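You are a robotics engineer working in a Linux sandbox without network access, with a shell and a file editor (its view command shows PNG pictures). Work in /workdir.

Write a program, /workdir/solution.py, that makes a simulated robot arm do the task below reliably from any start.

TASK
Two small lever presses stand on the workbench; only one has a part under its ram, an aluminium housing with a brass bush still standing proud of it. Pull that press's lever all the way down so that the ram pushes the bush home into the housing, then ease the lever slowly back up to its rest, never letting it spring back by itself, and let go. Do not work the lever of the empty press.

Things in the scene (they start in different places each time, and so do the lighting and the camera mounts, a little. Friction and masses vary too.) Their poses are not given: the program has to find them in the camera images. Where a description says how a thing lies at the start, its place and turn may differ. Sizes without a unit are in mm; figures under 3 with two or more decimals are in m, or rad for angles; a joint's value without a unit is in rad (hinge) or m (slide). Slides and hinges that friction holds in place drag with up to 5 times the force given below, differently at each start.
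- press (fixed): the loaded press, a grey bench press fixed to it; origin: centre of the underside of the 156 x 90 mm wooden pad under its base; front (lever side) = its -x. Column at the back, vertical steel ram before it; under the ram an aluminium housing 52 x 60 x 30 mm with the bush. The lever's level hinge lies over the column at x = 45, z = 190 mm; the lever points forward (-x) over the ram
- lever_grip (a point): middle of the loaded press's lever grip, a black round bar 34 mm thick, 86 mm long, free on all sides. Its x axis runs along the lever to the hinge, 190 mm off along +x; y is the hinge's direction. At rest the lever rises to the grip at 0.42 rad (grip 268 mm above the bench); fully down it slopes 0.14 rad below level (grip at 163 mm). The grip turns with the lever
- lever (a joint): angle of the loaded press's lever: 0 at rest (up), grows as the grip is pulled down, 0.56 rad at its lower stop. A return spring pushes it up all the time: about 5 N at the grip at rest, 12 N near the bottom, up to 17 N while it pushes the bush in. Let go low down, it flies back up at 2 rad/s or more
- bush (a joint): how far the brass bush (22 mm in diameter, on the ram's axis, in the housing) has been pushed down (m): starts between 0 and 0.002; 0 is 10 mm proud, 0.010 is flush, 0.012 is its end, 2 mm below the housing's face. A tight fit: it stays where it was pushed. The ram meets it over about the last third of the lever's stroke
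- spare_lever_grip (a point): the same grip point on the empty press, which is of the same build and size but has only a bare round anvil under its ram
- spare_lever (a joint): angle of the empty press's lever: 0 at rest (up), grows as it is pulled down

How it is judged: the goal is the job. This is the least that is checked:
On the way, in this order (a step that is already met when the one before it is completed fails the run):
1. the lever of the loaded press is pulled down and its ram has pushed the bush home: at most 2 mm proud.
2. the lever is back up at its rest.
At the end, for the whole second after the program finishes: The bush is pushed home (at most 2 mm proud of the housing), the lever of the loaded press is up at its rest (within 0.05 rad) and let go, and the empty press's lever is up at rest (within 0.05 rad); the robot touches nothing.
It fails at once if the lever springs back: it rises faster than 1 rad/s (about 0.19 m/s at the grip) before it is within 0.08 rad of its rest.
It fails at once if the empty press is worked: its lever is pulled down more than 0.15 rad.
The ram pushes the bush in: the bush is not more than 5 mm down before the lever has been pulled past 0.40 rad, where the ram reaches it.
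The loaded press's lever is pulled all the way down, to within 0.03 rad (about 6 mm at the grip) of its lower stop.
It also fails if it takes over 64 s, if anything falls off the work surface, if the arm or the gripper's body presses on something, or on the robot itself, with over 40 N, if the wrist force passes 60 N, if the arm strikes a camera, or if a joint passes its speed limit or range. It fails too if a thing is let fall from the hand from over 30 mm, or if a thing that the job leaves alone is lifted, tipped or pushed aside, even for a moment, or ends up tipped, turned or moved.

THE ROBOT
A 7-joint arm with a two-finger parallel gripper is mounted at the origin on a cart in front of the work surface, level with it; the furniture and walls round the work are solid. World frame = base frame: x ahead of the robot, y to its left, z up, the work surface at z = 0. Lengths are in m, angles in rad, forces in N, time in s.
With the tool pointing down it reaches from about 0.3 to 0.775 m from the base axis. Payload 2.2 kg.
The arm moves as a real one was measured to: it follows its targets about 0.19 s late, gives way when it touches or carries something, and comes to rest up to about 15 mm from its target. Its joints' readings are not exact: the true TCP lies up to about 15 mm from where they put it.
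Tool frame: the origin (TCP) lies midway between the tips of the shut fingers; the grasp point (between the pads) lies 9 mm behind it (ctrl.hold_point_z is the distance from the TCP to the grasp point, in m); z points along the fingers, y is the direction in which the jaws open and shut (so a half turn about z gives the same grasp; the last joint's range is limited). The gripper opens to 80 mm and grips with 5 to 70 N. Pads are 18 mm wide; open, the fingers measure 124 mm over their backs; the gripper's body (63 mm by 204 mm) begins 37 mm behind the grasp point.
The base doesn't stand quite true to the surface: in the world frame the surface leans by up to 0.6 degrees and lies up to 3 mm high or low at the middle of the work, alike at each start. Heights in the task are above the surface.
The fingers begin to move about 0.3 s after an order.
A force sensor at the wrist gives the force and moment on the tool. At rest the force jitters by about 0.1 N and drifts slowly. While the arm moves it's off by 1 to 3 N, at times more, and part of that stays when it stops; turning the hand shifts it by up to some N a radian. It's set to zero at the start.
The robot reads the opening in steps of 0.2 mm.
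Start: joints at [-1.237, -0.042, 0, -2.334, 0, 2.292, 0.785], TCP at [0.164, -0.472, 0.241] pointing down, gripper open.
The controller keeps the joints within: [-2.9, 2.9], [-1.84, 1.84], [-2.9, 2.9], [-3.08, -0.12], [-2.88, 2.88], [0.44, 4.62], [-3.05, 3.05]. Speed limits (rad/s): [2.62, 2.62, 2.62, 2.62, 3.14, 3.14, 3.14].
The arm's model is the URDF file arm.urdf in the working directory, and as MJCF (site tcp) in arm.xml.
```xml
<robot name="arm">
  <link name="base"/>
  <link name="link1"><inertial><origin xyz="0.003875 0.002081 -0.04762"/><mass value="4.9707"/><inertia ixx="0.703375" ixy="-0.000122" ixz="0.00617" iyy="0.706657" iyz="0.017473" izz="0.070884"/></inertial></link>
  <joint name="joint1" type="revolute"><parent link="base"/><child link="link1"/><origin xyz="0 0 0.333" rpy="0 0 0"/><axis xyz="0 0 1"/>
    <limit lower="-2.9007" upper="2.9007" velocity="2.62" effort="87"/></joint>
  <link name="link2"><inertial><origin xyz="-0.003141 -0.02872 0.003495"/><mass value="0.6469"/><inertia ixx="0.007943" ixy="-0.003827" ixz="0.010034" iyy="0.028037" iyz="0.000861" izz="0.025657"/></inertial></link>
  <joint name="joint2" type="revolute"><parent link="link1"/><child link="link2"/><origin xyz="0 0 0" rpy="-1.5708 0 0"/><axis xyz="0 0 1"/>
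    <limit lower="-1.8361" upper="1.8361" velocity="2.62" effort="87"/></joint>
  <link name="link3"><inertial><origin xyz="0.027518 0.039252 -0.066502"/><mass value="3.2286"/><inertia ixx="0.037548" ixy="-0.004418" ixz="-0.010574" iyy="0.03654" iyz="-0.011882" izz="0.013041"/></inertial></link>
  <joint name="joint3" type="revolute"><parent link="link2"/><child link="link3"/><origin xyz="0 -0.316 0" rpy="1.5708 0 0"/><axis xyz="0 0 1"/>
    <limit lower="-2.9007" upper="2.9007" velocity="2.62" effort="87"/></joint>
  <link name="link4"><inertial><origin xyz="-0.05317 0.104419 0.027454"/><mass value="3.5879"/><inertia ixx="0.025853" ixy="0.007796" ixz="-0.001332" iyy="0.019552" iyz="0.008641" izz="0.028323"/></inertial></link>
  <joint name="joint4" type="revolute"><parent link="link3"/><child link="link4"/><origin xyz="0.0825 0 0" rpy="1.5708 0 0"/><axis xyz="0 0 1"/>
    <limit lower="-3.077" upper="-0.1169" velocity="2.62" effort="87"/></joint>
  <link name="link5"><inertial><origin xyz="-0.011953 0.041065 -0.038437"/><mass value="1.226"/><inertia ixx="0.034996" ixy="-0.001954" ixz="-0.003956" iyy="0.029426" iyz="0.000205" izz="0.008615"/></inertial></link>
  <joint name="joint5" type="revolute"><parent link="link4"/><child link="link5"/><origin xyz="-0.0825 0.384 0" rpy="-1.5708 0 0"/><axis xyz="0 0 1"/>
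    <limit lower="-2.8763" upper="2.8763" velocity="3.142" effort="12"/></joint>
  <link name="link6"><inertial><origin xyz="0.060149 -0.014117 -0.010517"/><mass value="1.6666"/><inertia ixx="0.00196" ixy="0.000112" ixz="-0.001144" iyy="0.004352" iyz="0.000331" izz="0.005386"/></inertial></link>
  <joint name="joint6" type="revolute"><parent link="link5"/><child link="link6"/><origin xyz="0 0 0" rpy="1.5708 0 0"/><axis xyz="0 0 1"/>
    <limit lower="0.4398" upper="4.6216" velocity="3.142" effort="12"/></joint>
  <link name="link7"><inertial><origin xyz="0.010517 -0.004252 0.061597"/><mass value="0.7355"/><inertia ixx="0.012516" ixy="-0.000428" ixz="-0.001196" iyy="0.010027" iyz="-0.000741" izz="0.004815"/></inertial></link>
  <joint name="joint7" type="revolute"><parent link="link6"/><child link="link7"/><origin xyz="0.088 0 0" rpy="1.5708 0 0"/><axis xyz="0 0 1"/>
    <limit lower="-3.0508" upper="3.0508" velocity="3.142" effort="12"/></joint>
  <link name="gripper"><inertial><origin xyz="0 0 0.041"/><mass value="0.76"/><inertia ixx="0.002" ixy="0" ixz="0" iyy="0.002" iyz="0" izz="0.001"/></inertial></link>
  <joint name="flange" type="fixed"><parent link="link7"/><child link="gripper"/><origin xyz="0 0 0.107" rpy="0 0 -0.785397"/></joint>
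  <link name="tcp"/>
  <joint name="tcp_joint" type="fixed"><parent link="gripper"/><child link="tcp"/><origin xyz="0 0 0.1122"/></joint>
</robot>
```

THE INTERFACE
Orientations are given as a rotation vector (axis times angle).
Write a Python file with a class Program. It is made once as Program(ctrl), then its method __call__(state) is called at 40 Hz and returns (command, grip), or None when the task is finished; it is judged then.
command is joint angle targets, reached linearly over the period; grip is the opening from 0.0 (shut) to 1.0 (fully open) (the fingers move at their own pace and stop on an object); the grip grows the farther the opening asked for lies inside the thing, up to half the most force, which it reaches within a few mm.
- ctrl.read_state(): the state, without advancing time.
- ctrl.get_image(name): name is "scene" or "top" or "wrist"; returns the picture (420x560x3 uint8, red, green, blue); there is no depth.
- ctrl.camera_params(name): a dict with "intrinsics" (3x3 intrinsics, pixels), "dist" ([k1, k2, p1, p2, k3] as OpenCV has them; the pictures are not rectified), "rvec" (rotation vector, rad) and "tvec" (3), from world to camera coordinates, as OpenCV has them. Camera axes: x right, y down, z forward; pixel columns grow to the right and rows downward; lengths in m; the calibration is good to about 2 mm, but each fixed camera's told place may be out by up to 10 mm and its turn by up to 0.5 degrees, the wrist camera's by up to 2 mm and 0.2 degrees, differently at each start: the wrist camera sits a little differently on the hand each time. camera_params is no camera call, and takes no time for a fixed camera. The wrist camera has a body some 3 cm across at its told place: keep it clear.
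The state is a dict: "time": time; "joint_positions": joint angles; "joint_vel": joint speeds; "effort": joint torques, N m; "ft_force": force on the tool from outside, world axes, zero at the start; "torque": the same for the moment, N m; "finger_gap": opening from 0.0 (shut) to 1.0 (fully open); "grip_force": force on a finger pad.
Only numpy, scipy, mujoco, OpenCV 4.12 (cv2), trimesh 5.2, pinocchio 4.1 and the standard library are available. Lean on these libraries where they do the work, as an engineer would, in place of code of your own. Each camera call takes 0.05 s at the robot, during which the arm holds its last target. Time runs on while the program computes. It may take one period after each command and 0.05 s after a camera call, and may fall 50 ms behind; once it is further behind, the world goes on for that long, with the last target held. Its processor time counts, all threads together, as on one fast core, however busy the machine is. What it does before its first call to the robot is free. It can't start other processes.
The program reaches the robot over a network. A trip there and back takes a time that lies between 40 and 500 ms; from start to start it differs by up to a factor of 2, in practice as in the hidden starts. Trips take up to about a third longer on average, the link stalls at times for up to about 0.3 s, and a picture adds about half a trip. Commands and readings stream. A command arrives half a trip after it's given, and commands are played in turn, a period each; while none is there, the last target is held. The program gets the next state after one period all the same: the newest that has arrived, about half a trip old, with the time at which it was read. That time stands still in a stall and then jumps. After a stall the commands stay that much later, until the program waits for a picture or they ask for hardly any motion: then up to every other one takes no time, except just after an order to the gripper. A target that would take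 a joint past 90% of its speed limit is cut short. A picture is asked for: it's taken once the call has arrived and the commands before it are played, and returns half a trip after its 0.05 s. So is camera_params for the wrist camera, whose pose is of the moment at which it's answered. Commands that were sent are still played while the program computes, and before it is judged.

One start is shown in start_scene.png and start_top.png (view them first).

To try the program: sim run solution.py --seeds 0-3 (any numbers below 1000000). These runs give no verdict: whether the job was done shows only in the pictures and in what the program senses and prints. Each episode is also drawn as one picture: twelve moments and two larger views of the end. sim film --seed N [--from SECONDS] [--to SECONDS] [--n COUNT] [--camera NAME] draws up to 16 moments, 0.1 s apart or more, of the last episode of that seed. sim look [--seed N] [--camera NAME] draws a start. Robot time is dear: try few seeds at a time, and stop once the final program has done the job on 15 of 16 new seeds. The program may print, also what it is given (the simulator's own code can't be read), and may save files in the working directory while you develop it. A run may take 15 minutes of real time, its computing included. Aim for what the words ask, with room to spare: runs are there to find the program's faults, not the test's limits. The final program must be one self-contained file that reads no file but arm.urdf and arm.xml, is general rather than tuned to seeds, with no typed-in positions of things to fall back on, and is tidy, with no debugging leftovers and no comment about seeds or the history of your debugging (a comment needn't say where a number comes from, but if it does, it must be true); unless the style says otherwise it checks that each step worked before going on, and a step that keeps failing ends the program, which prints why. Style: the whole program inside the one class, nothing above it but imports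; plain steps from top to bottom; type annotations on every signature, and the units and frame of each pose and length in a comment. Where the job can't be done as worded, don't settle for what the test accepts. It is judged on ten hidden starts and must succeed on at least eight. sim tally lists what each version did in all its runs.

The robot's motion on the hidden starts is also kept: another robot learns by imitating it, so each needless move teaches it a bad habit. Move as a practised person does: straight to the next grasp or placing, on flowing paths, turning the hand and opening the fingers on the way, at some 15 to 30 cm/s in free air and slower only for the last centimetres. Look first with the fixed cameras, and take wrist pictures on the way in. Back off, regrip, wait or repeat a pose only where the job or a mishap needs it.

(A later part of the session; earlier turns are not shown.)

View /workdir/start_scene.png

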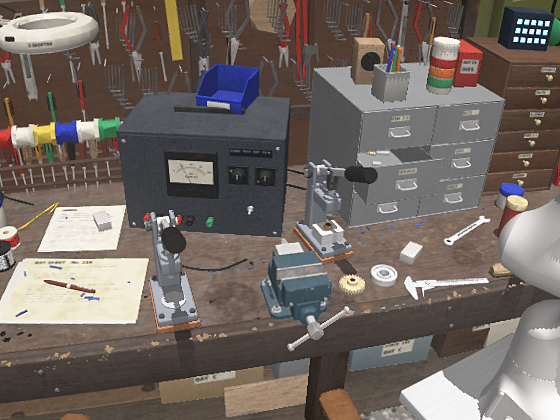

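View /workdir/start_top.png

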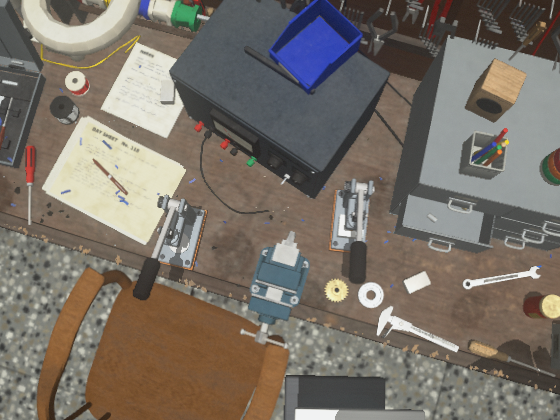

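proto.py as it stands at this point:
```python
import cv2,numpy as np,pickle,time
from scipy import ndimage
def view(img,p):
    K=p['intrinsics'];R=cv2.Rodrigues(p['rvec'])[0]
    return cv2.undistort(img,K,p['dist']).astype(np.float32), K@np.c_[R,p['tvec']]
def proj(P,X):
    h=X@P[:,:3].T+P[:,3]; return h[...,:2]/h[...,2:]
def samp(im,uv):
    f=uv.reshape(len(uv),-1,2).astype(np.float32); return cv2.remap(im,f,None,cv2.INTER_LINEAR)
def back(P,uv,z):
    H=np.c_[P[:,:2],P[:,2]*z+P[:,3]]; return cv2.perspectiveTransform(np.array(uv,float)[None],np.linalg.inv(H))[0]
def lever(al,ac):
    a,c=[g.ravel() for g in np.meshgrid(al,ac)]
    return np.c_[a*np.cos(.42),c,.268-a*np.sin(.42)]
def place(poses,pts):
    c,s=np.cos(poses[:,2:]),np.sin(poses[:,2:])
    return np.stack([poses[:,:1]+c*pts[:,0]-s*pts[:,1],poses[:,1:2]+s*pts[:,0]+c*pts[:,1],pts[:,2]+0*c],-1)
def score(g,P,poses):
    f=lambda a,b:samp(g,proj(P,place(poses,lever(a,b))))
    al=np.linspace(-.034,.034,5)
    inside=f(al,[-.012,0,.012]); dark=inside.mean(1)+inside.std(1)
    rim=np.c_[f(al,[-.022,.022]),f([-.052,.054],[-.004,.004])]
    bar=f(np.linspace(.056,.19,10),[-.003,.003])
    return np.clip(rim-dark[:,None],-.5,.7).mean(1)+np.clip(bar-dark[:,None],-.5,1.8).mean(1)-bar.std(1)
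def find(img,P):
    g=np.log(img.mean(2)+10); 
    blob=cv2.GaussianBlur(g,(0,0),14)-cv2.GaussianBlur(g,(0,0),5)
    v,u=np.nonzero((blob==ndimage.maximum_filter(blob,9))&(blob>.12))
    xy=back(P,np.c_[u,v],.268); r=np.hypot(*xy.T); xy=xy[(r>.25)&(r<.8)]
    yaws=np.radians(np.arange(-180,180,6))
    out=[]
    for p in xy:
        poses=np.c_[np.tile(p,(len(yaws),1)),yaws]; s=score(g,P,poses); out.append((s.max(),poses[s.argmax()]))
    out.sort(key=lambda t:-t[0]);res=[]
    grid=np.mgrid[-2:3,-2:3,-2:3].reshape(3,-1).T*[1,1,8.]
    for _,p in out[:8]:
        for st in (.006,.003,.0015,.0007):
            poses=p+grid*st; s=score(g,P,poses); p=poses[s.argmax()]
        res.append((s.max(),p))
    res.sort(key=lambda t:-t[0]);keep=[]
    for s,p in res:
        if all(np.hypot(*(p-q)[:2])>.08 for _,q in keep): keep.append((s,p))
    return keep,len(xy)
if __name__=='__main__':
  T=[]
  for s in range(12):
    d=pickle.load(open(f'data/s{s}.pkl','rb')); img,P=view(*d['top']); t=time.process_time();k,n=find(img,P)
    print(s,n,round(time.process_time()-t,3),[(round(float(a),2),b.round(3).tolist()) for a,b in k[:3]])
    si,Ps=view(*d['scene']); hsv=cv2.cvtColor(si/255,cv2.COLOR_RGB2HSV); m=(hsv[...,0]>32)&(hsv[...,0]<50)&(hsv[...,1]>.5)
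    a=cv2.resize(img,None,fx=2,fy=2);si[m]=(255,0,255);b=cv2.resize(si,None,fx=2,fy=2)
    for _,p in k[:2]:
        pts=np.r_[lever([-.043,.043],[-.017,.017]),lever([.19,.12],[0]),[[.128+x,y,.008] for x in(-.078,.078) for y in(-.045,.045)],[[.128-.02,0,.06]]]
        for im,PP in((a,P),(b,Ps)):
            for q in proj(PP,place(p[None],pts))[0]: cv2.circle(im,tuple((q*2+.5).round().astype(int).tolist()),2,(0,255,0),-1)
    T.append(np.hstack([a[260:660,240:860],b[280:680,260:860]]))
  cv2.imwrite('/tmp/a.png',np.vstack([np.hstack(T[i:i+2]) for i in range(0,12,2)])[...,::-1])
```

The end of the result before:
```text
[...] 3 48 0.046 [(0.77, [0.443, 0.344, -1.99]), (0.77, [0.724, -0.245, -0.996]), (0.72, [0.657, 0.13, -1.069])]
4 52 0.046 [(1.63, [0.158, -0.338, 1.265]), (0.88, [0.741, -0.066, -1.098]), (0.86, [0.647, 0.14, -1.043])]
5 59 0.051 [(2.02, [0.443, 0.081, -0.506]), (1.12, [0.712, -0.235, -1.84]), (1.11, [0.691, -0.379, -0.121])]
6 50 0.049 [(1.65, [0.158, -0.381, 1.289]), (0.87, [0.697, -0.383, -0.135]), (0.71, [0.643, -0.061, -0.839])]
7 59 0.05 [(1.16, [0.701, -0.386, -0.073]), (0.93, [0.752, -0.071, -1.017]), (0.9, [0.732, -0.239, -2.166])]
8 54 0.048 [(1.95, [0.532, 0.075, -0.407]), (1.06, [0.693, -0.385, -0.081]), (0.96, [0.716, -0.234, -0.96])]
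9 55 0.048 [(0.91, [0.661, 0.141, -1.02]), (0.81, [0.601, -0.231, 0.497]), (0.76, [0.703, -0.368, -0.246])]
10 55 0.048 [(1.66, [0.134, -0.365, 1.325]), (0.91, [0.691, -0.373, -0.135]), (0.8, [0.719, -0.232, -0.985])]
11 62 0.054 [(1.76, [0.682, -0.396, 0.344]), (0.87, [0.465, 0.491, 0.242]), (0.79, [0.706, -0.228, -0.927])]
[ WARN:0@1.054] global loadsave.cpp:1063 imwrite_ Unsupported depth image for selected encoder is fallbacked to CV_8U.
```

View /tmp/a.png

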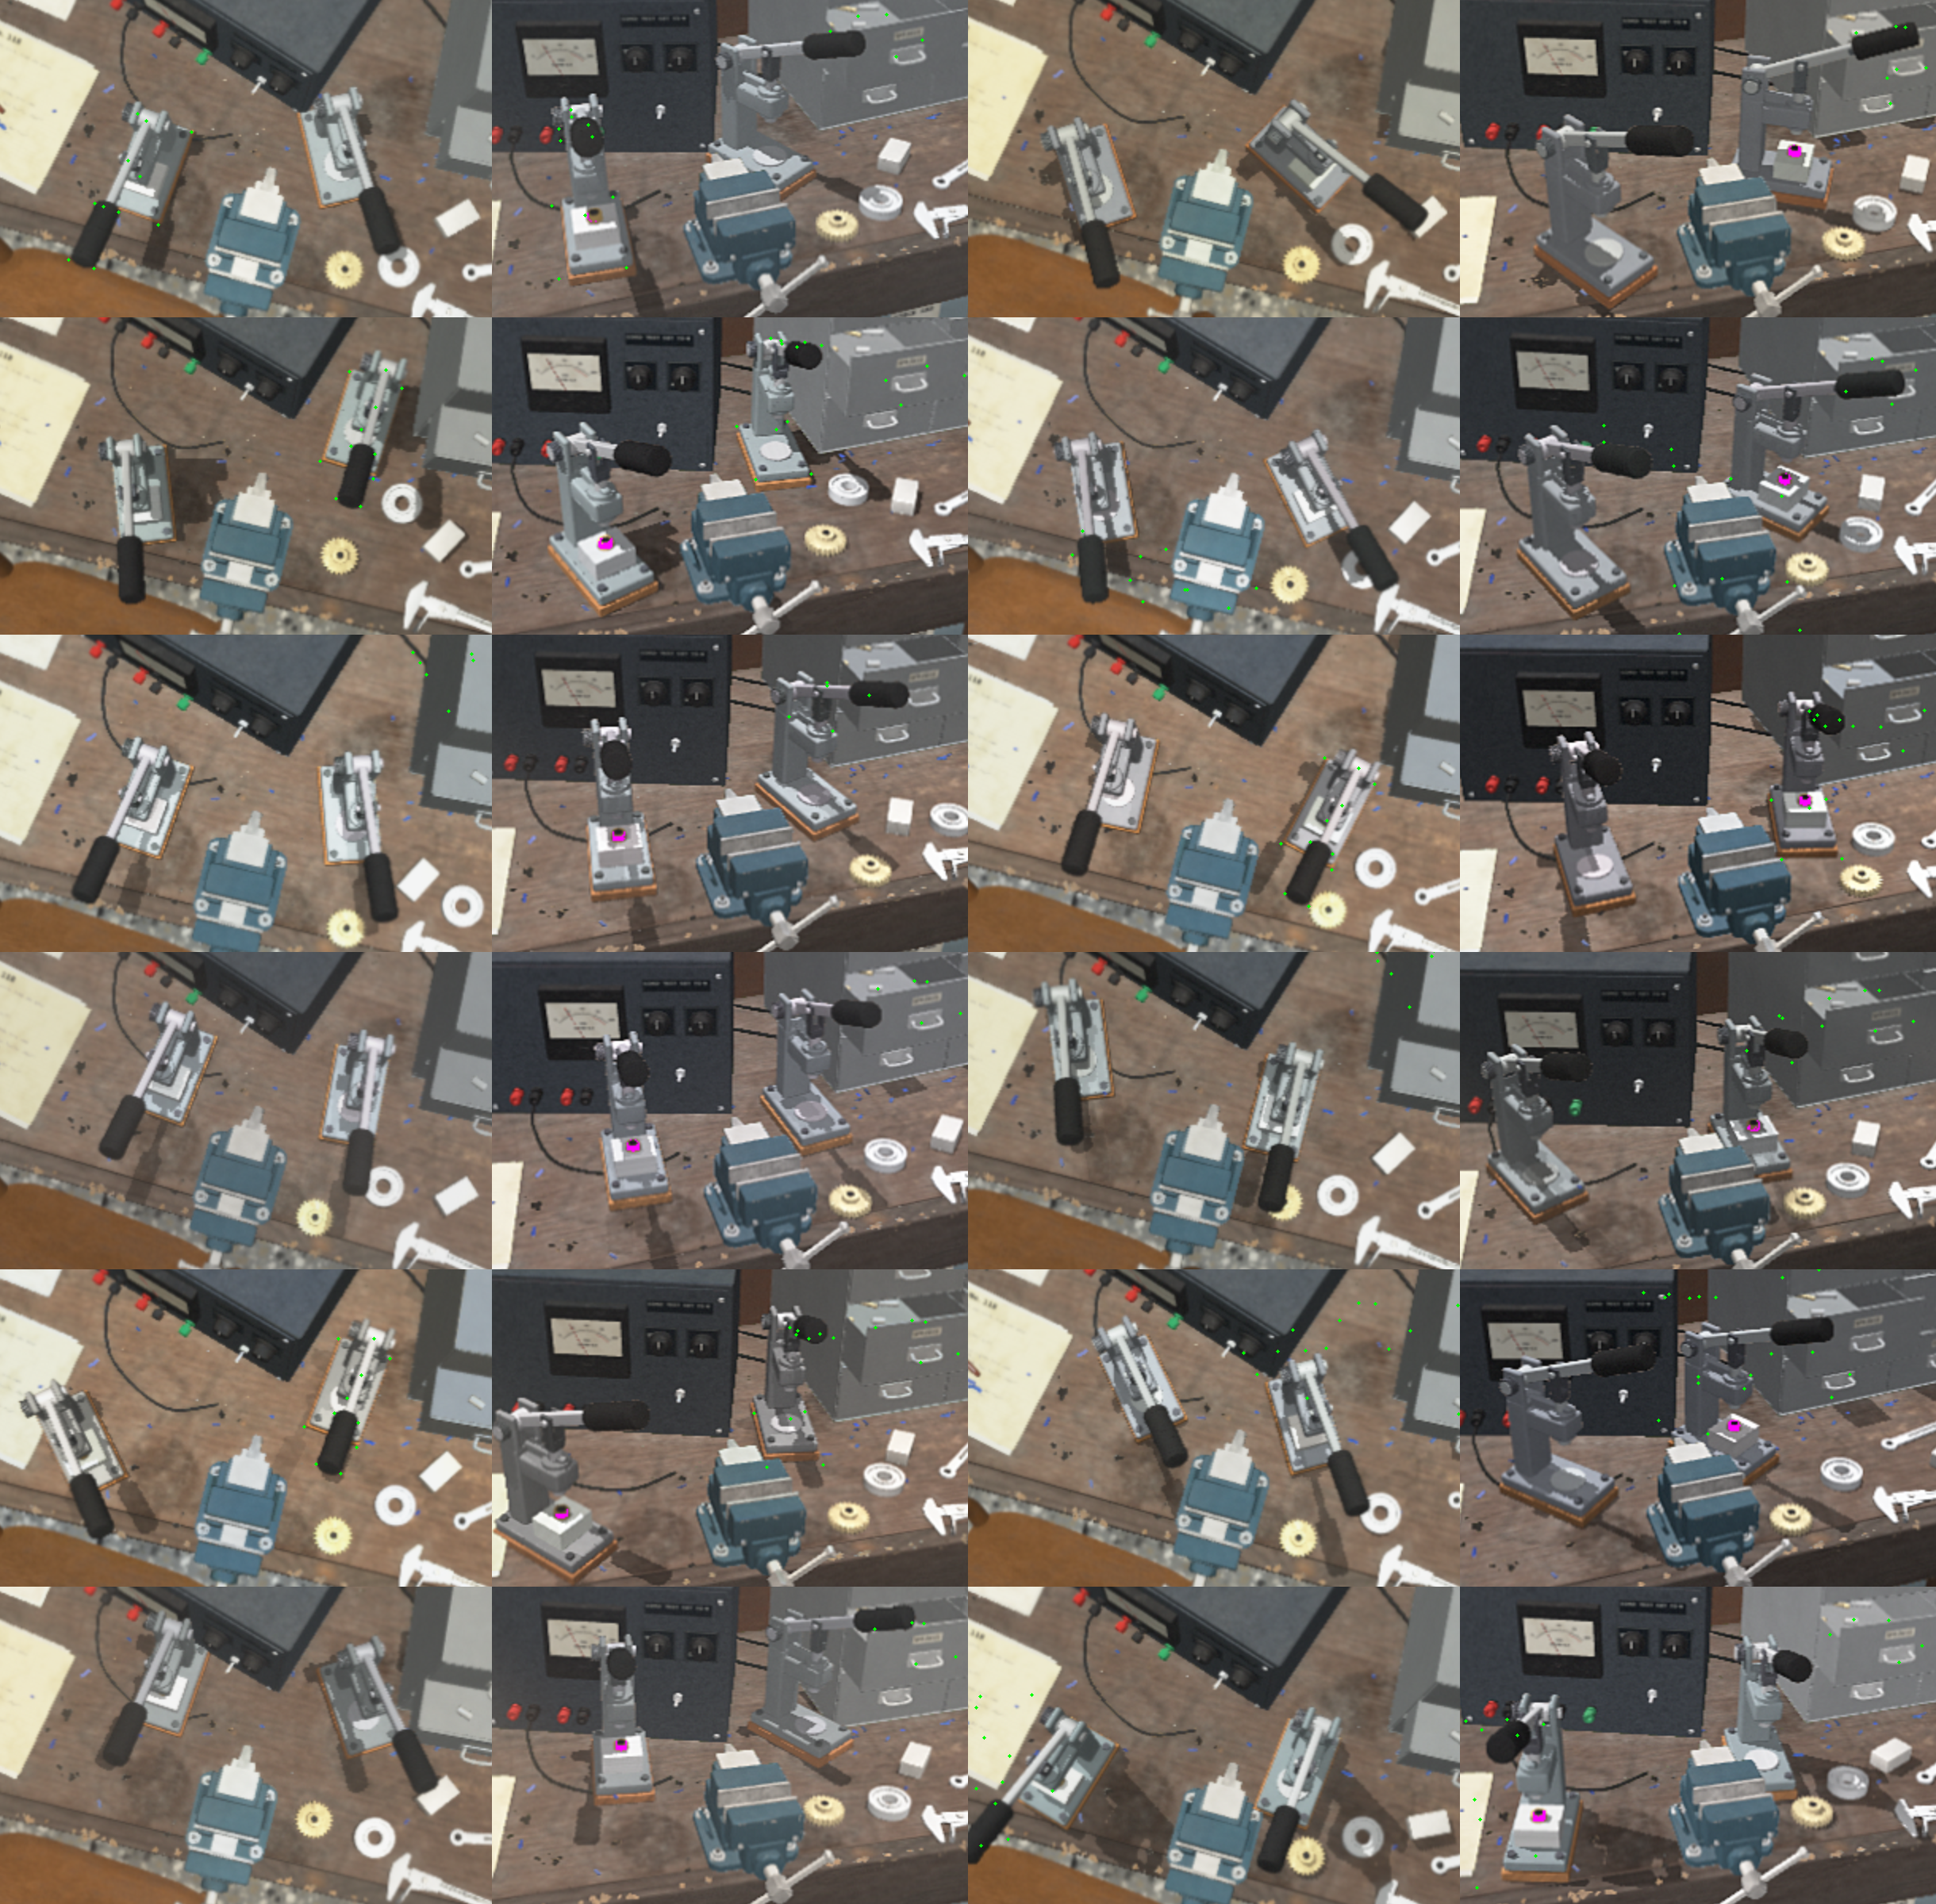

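```bash
cd /workdir; python - <<'E'
s=open('proto.py').read()
s=s.replace("cv2.remap(im,f,None,cv2.INTER_LINEAR)","cv2.remap(im,f,None,cv2.INTER_LINEAR,borderMode=cv2.BORDER_REPLICATE)")
s=s.replace("yaws=np.radians(np.arange(-180,180,6))","yaws,off=[a.ravel() for a in np.meshgrid(np.radians(np.arange(-180,180,6)),np.linspace(-.03,.03,5))]")
s=s.replace("np.c_[np.tile(p,(len(yaws),1)),yaws]","np.c_[p[0]+off*np.cos(yaws),p[1]+off*np.sin(yaws),yaws]")
s=s.replace("blob>.12","blob>.15").replace("maximum_filter(blob,9)","maximum_filter(blob,15)")
open('proto.py','w').write(s)
E
python proto.py
```

View /tmp/a.png

```text
0 35 0.218 [(1.8, [0.465, 0.414, -0.333]), (1.8, [0.483, 0.047, 0.221]), (1.13, [0.235, 0.089, -2.744])]
1 39 0.056 [(1.78, [0.474, -0.019, 0.793]), (1.7, [0.407, 0.354, 0.302]), (1.06, [0.65, 0.174, -2.261])]
2 36 0.053 [(1.89, [0.547, 0.062, -0.356]), (1.82, [0.429, 0.362, 0.093]), (0.87, [0.658, 0.161, -1.972])]
3 40 0.056 [(1.72, [0.434, -0.004, 0.431]), (1.59, [0.23, 0.15, -3.124]), (1.11, [0.422, 0.364, -3.082])]
4 40 0.055 [(1.97, [0.473, 0.394, -0.371]), (1.91, [0.435, 0.031, 0.03]), (1.0, [0.656, 0.165, -2.477])]
5 42 0.057 [(2.02, [0.489, 0.379, -0.228]), (2.02, [0.444, 0.081, -0.512]), (1.17, [0.222, 0.114, -2.665])]
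6 31 0.049 [(1.67, [0.513, 0.359, -0.338]), (1.58, [0.475, 0.045, -0.173]), (0.91, [0.656, 0.154, -2.357])]
7 45 0.06 [(1.88, [0.453, 0.106, -0.266]), (1.82, [0.542, 0.374, 0.12]), (1.43, [0.241, 0.12, 3.145])]
8 35 0.052 [(1.95, [0.532, 0.075, -0.401]), (1.87, [0.458, 0.399, 0.436]), (1.51, [0.222, 0.122, -2.985])]
9 36 0.055 [(1.9, [0.485, 0.044, 0.275]), (1.77, [0.546, 0.284, 0.455]), (1.06, [0.716, -0.39, 1.887])]
10 39 0.056 [(1.63, [0.519, -0.036, 0.284]), (1.47, [0.566, 0.35, -0.362]), (1.2, [0.293, -0.19, 1.103])]
11 43 0.058 [(1.91, [0.437, 0.127, -0.38]), (1.79, [0.446, 0.499, -0.524]), (1.06, [0.445, -0.299, -1.37])]
[ WARN:0@1.015] global loadsave.cpp:1063 imwrite_ Unsupported depth image for selected encoder is fallbacked to CV_8U.
```

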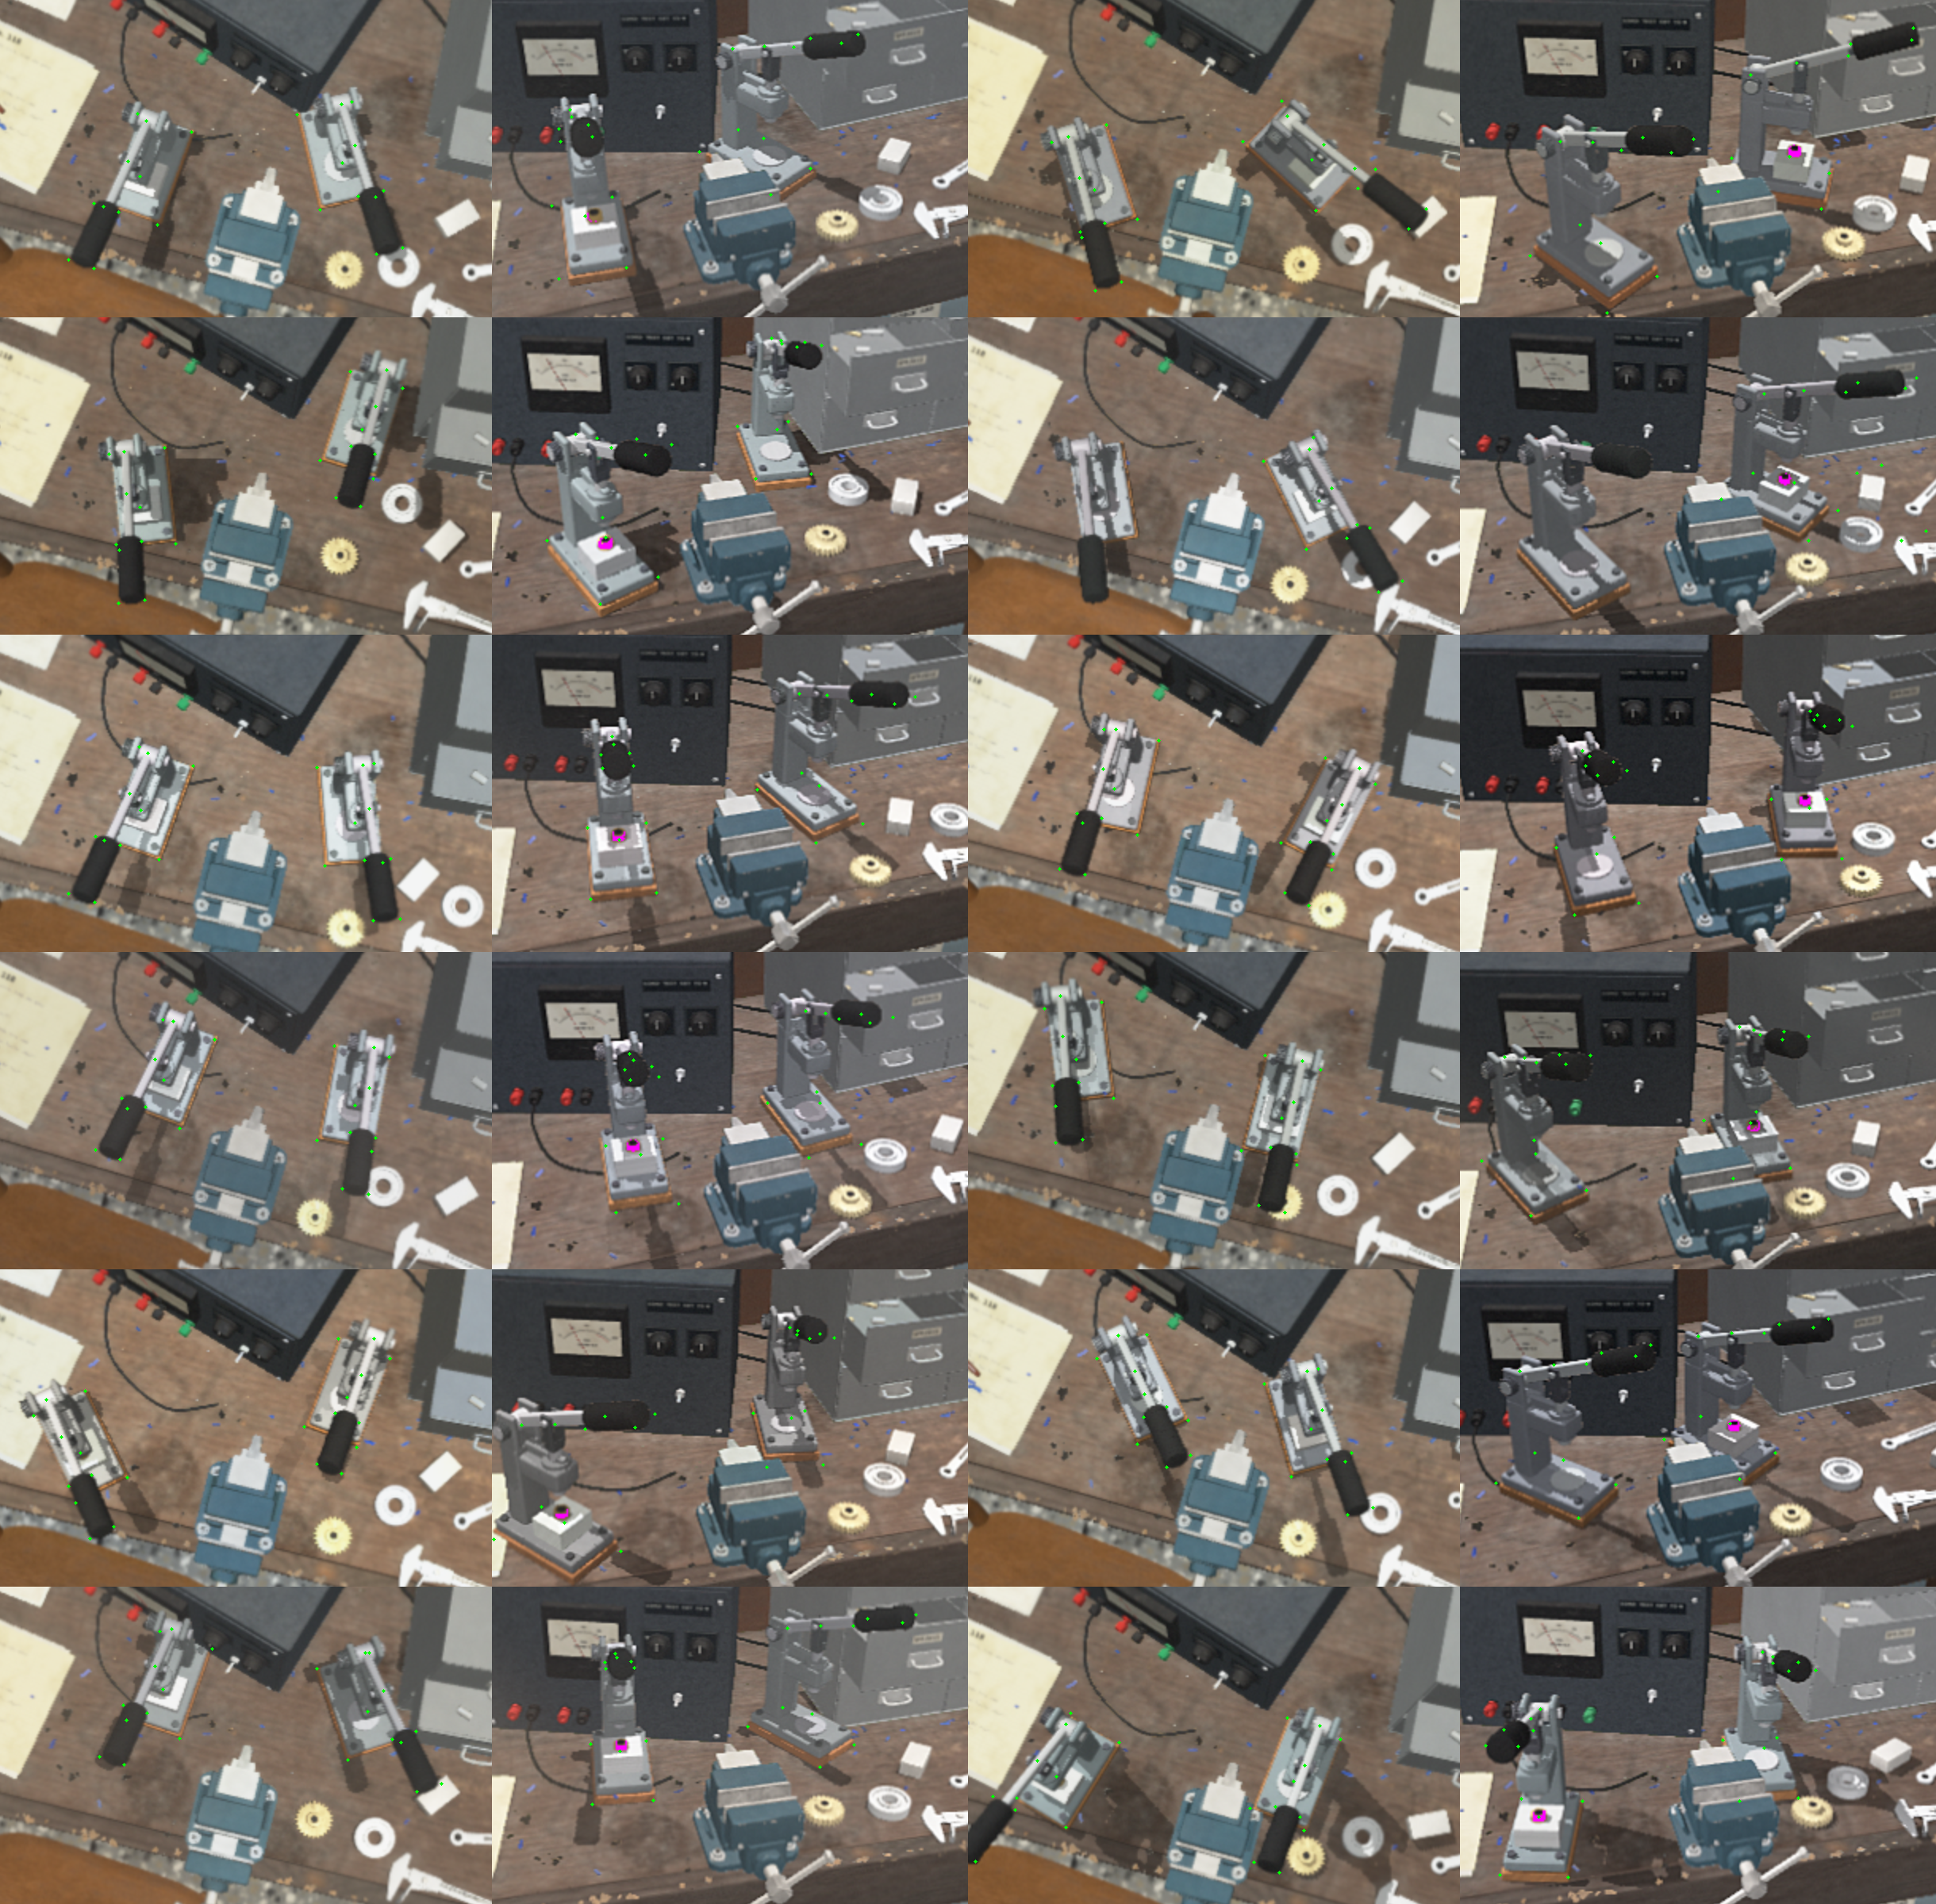

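```bash
cd /workdir; cat > mkset.py <<'E'
# offline set: look pictures registered onto a calibrated capture
import cv2,numpy as np,pickle
ref=pickle.load(open('data/s4.pkl','rb')); sift=cv2.SIFT_create(); out={}
for s in range(72):
    if s<12: out[s]=pickle.load(open(f'data/s{s}.pkl','rb')); continue
    out[s]={}
    for c in('scene','top'):
        im=cv2.imread(f'data/look_{s}_{c}.png')[...,::-1].copy()
        mask=np.zeros((420,560),np.uint8); mask[130:350]=1
        k1,d1=sift.detectAndCompute(im,mask);k2,d2=sift.detectAndCompute(ref[c][0],mask)
        m=[a for a,b in cv2.BFMatcher().knnMatch(d1,d2,k=2) if a.distance<.7*b.distance]
        H,_=cv2.findHomography(np.float32([k1[a.queryIdx].pt for a in m]),np.float32([k2[a.trainIdx].pt for a in m]),cv2.RANSAC,2)
        out[s][c]=(cv2.warpPerspective(im,H,(560,420),flags=cv2.INTER_CUBIC,borderMode=cv2.BORDER_REPLICATE),ref[c][1])
pickle.dump(out,open('data/set.pkl','wb'))
E
python mkset.py
cat > proto2.py <<'E'
from proto import *
import proto
t=np.linspace(-1,1,9)
PAD=np.r_[[[.128+.077*a,.044*b,.005] for a in t for b in(-1,1)],[[.128+.077*b,.044*a,.005] for a in t[1::2] for b in(-1,1)]]
def find(img,P):
    g=np.log(img.mean(2)+10)
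    w=cv2.morphologyEx((img[...,0]-img[...,2])/(img.mean(2)+10),cv2.MORPH_TOPHAT,np.ones((7,7)))
    w=cv2.GaussianBlur(cv2.dilate(np.clip(w-.1,0,.4),np.ones((3,3))),(0,0),1)
    sc=lambda poses:score(g,P,poses)+4*samp(w,proj(P,place(poses,PAD))).mean(1)
    blob=cv2.GaussianBlur(g,(0,0),14)-cv2.GaussianBlur(g,(0,0),5)
    v,u=np.nonzero((blob==ndimage.maximum_filter(blob,15))&(blob>.15))
    xy=back(P,np.c_[u,v],.268); r=np.hypot(*xy.T); xy=xy[(r>.25)&(r<.8)]
    yaws,off=[a.ravel() for a in np.meshgrid(np.radians(np.arange(-180,180,3)),np.linspace(-.03,.03,5))]
    out=[]
    for p in xy:
        poses=np.c_[p[0]+off*np.cos(yaws),p[1]+off*np.sin(yaws),yaws]; s=sc(poses); out.append((s.max(),poses[s.argmax()]))
    out.sort(key=lambda t:-t[0]);res=[]
    grid=np.mgrid[-2:3,-2:3,-2:3].reshape(3,-1).T*[1,1,8.]
    for _,p in out[:8]:
        for st in (.004,.002,.001):
            poses=p+grid*st; s=sc(poses); p=poses[s.argmax()]
        res.append((s.max(),p))
    res.sort(key=lambda t:-t[0]);keep=[]
    for s,p in res:
        if all(np.hypot(*(p-q)[:2])>.08 for _,q in keep): keep.append((s,p))
    return keep
S=pickle.load(open('data/set.pkl','rb'));T=[];A=[]
for s,d in S.items():
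    img,P=view(*d['top']); t0=time.process_time();k=find(img,P);t0=time.process_time()-t0
    si,Ps=view(*d['scene']); hsv=cv2.cvtColor(si/255,cv2.COLOR_RGB2HSV);r=[]
    for _,p in k[:2]:
        u,v=proj(Ps,place(p[None],np.array([[.108,0,.06]])))[0,0].round().astype(int)
        h=hsv[v-14:v+15,u-14:u+15]; m=(h[...,1]>.5)&(h[...,0]<60)&(h[...,0]>15)
        r.append((int(m.sum()),int((m&(h[...,0]>30)).sum()),np.median(h[m],0).round(2).tolist() if m.any() else 0)); T.append(cv2.resize(si[v-20:v+20,u-20:u+20],None,fx=3,fy=3));A.append(p)
    print(s,round(t0,2),[round(float(a),2) for a,b in k[:3]],[(a,b,np.round(c,2).tolist()) for a,b,c in r])
cv2.imwrite('/tmp/a.png',np.vstack([np.hstack(T[i:i+12]) for i in range(0,144,12)])[...,::-1].astype(np.uint8))
A=np.array(A);np.save('data/poses.npy',A)
for m in(A[:,1]>.2,A[:,1]<.2):print(A[m].min(0),A[m].max(0))
E
python proto2.py
```

View /tmp/a.png

```text
0 0.15 [2.45, 2.38, 1.13] [(0, 0, 0), (7, 7, [39.43, 0.54, 0.5])]
1 0.09 [2.56, 2.36, 1.48] [(40, 40, [33.93, 0.57, 0.57]), (0, 0, 0)]
2 0.09 [2.46, 2.4, 1.01] [(0, 0, 0), (44, 44, [38.3, 0.53, 0.82])]
3 0.09 [2.39, 2.17, 1.59] [(31, 31, [38.71, 0.53, 0.44]), (0, 0, 0)]
4 0.09 [2.66, 2.56, 1.22] [(29, 29, [36.92, 0.53, 0.51]), (0, 0, 0)]
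5 0.1 [2.71, 2.69, 1.22] [(0, 0, 0), (32, 32, [37.8, 0.57, 0.44])]
6 0.08 [2.27, 2.0, 1.14] [(34, 34, [37.83, 0.53, 0.57]), (0, 0, 0)]
7 0.1 [2.54, 2.37, 1.41] [(19, 19, [39.31, 0.53, 0.43]), (0, 0, 0)]
8 0.09 [2.64, 2.5, 1.5] [(0, 0, 0), (24, 24, [36.18, 0.53, 0.51])]
9 0.09 [2.63, 2.6, 1.11] [(39, 39, [38.77, 0.57, 0.45]), (0, 0, 0)]
10 0.09 [2.25, 2.07, 1.26] [(0, 0, 0), (28, 28, [36.26, 0.53, 0.66])]
11 0.1 [2.58, 2.58, 1.12] [(0, 0, 0), (38, 38, [37.89, 0.55, 0.69])]
12 0.1 [2.76, 2.68, 1.2] [(0, 0, 0), (32, 32, [36.66, 0.58, 0.41])]
13 0.08 [2.08, 2.0, 1.13] [(0, 0, 0), (37, 37, [39.4, 0.54, 0.49])]
14 0.1 [2.55, 2.51, 1.04] [(0, 0, 0), (11, 11, [36.87, 0.52, 0.58])]
15 0.08 [2.12, 2.08, 1.08] [(47, 47, [36.92, 0.57, 0.5]), (0, 0, 0)]
16 0.1 [2.78, 2.56, 1.18] [(0, 0, 0), (32, 32, [39.08, 0.57, 0.49])]
17 0.08 [2.04, 1.95, 1.14] [(0, 0, 0), (43, 43, [34.29, 0.57, 0.64])]
18 0.1 [2.5, 2.41, 1.12] [(23, 23, [35.84, 0.54, 0.51]), (0, 0, 0)]
19 0.09 [2.34, 2.04, 1.32] [(33, 33, [38.43, 0.57, 0.58]), (0, 0, 0)]
20 0.09 [2.23, 1.58, 1.05] [(0, 0, 0), (28, 28, [36.67, 0.57, 0.59])]
21 0.1 [2.3, 2.0, 1.4] [(0, 0, 0), (38, 38, [37.79, 0.55, 0.46])]
22 0.1 [2.66, 2.61, 1.07] [(0, 0, 0), (17, 17, [36.36, 0.52, 0.46])]
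23 0.1 [2.42, 2.32, 0.96] [(50, 50, [37.0, 0.55, 0.72]), (0, 0, 0)]
24 0.09 [2.68, 2.03, 1.29] [(0, 0, 0), (31, 31, [38.92, 0.57, 0.42])]
25 0.08 [2.15, 2.06, 1.12] [(40, 40, [38.54, 0.56, 0.59]), (1, 1, [33.68, 0.51, 0.44])]
26 0.09 [2.3, 1.95, 1.23] [(45, 45, [38.95, 0.55, 0.5]), (0, 0, 0)]
27 0.1 [2.56, 2.53, 1.16] [(0, 0, 0), (36, 36, [37.89, 0.58, 0.5])]
28 0.1 [2.63, 2.51, 1.12] [(15, 15, [39.34, 0.52, 0.45]), (0, 0, 0)]
29 0.1 [2.55, 2.55, 1.24] [(0, 0, 0), (53, 53, [37.6, 0.55, 0.56])]
30 0.1 [2.48, 2.33, 1.49] [(0, 0, 0), (37, 37, [40.8, 0.54, 0.59])]
31 0.1 [2.54, 2.48, 1.13] [(0, 0, 0), (14, 14, [35.1, 0.56, 0.38])]
32 0.09 [2.64, 2.53, 1.25] [(32, 32, [40.0, 0.56, 0.42]), (0, 0, 0)]
33 0.09 [2.6, 2.58, 1.23] [(0, 0, 0), (24, 24, [38.37, 0.55, 0.53])]
34 0.08 [2.01, 2.01, 0.98] [(12, 12, [33.52, 0.51, 0.48]), (0, 0, 0)]
35 0.09 [2.13, 2.02, 0.93] [(37, 37, [37.65, 0.56, 0.57]), (0, 0, 0)]
36 0.08 [2.33, 2.23, 1.01] [(46, 46, [36.5, 0.58, 0.49]), (0, 0, 0)]
37 0.09 [2.71, 2.68, 1.3] [(0, 0, 0), (7, 7, [34.14, 0.51, 0.42])]
38 0.09 [2.42, 2.14, 1.17] [(41, 41, [37.71, 0.55, 0.45]), (0, 0, 0)]
39 0.1 [2.54, 2.52, 1.22] [(0, 0, 0), (23, 23, [34.39, 0.55, 0.58])]
40 0.09 [2.11, 2.1, 1.07] [(40, 40, [37.28, 0.56, 0.46]), (0, 0, 0)]
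41 0.08 [2.2, 2.04, 1.04] [(36, 36, [35.0, 0.55, 0.47]), (0, 0, 0)]
42 0.08 [2.06, 1.94, 1.01] [(47, 47, [37.74, 0.57, 0.48]), (0, 0, 0)]
43 0.09 [2.73, 2.49, 1.42] [(25, 25, [34.29, 0.55, 0.52]), (0, 0, 0)]
44 0.1 [2.71, 2.43, 1.27] [(51, 51, [37.41, 0.55, 0.58]), (0, 0, 0)]
45 0.09 [2.28, 2.24, 1.16] [(0, 0, 0), (40, 40, [34.48, 0.56, 0.68])]
46 0.09 [2.57, 1.96, 1.33] [(25, 25, [35.38, 0.55, 0.49]), (0, 0, 0)]
47 0.1 [2.53, 2.5, 1.37] [(0, 0, 0), (31, 31, [37.06, 0.53, 0.51])]
48 0.09 [2.65, 2.55, 1.19] [(0, 0, 0), (49, 49, [34.55, 0.56, 0.45])]
49 0.09 [2.44, 2.29, 1.27] [(0, 0, 0), (21, 21, [40.24, 0.51, 0.48])]
50 0.09 [2.61, 2.57, 1.1] [(0, 0, 0), (16, 16, [36.06, 0.52, 0.66])]
51 0.09 [2.65, 2.58, 1.28] [(0, 0, 0), (27, 27, [35.71, 0.56, 0.46])]
52 0.08 [2.53, 2.48, 1.1] [(45, 45, [36.77, 0.56, 0.83]), (0, 0, 0)]
53 0.09 [2.69, 2.47, 1.19] [(32, 32, [38.98, 0.55, 0.55]), (0, 0, 0)]
54 0.08 [2.14, 1.91, 0.88] [(0, 0, 0), (31, 31, [39.45, 0.6, 0.49])]
55 0.1 [2.49, 2.49, 1.21] [(13, 13, [36.34, 0.51, 0.55]), (0, 0, 0)]
56 0.1 [2.75, 2.5, 1.29] [(35, 35, [39.76, 0.56, 0.69]), (0, 0, 0)]
57 0.1 [2.63, 2.48, 1.36] [(0, 0, 0), (40, 40, [38.96, 0.55, 0.46])]
58 0.09 [2.11, 2.01, 1.24] [(0, 0, 0), (33, 32, [36.6, 0.58, 0.62])]
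59 0.1 [2.68, 2.47, 1.28] [(0, 0, 0), (32, 32, [38.37, 0.56, 0.5])]
60 0.09 [2.48, 2.06, 1.01] [(23, 23, [37.5, 0.53, 0.62]), (0, 0, 0)]
61 0.1 [2.66, 2.47, 1.4] [(0, 0, 0), (7, 7, [33.75, 0.53, 0.38])]
62 0.1 [2.61, 2.54, 1.3] [(0, 0, 0), (34, 34, [40.0, 0.6, 0.48])]
63 0.08 [2.01, 1.91, 0.95] [(0, 0, 0), (39, 39, [38.28, 0.56, 0.6])]
64 0.09 [2.67, 2.5, 1.22] [(0, 0, 0), (35, 35, [37.5, 0.56, 0.49])]
65 0.09 [2.64, 2.53, 1.06] [(0, 0, 0), (22, 22, [36.11, 0.54, 0.56])]
66 0.09 [2.54, 2.09, 1.2] [(0, 0, 0), (37, 37, [35.24, 0.59, 0.41])]
67 0.09 [2.36, 2.3, 1.15] [(0, 0, 0), (35, 35, [36.77, 0.6, 0.5])]
68 0.09 [2.21, 2.07, 1.34] [(0, 0, 0), (15, 15, [39.51, 0.51, 0.62])]
69 0.1 [2.05, 2.04, 1.34] [(0, 0, 0), (21, 21, [37.0, 0.52, 0.44])]
70 0.08 [2.11, 2.01, 1.23] [(38, 38, [40.94, 0.53, 0.85]), (1, 1, [30.73, 0.52, 0.31])]
71 0.07 [2.05, 1.5, 1.13] [(50, 50, [35.76, 0.56, 0.58]), (0, 0, 0)]
[ 0.39179716  0.2356569  -0.59995865] [0.5679749  0.50846349 1.03919755]
[ 0.41014217 -0.08177078 -0.60795865] [0.54699337 0.12694884 0.79703829]
```

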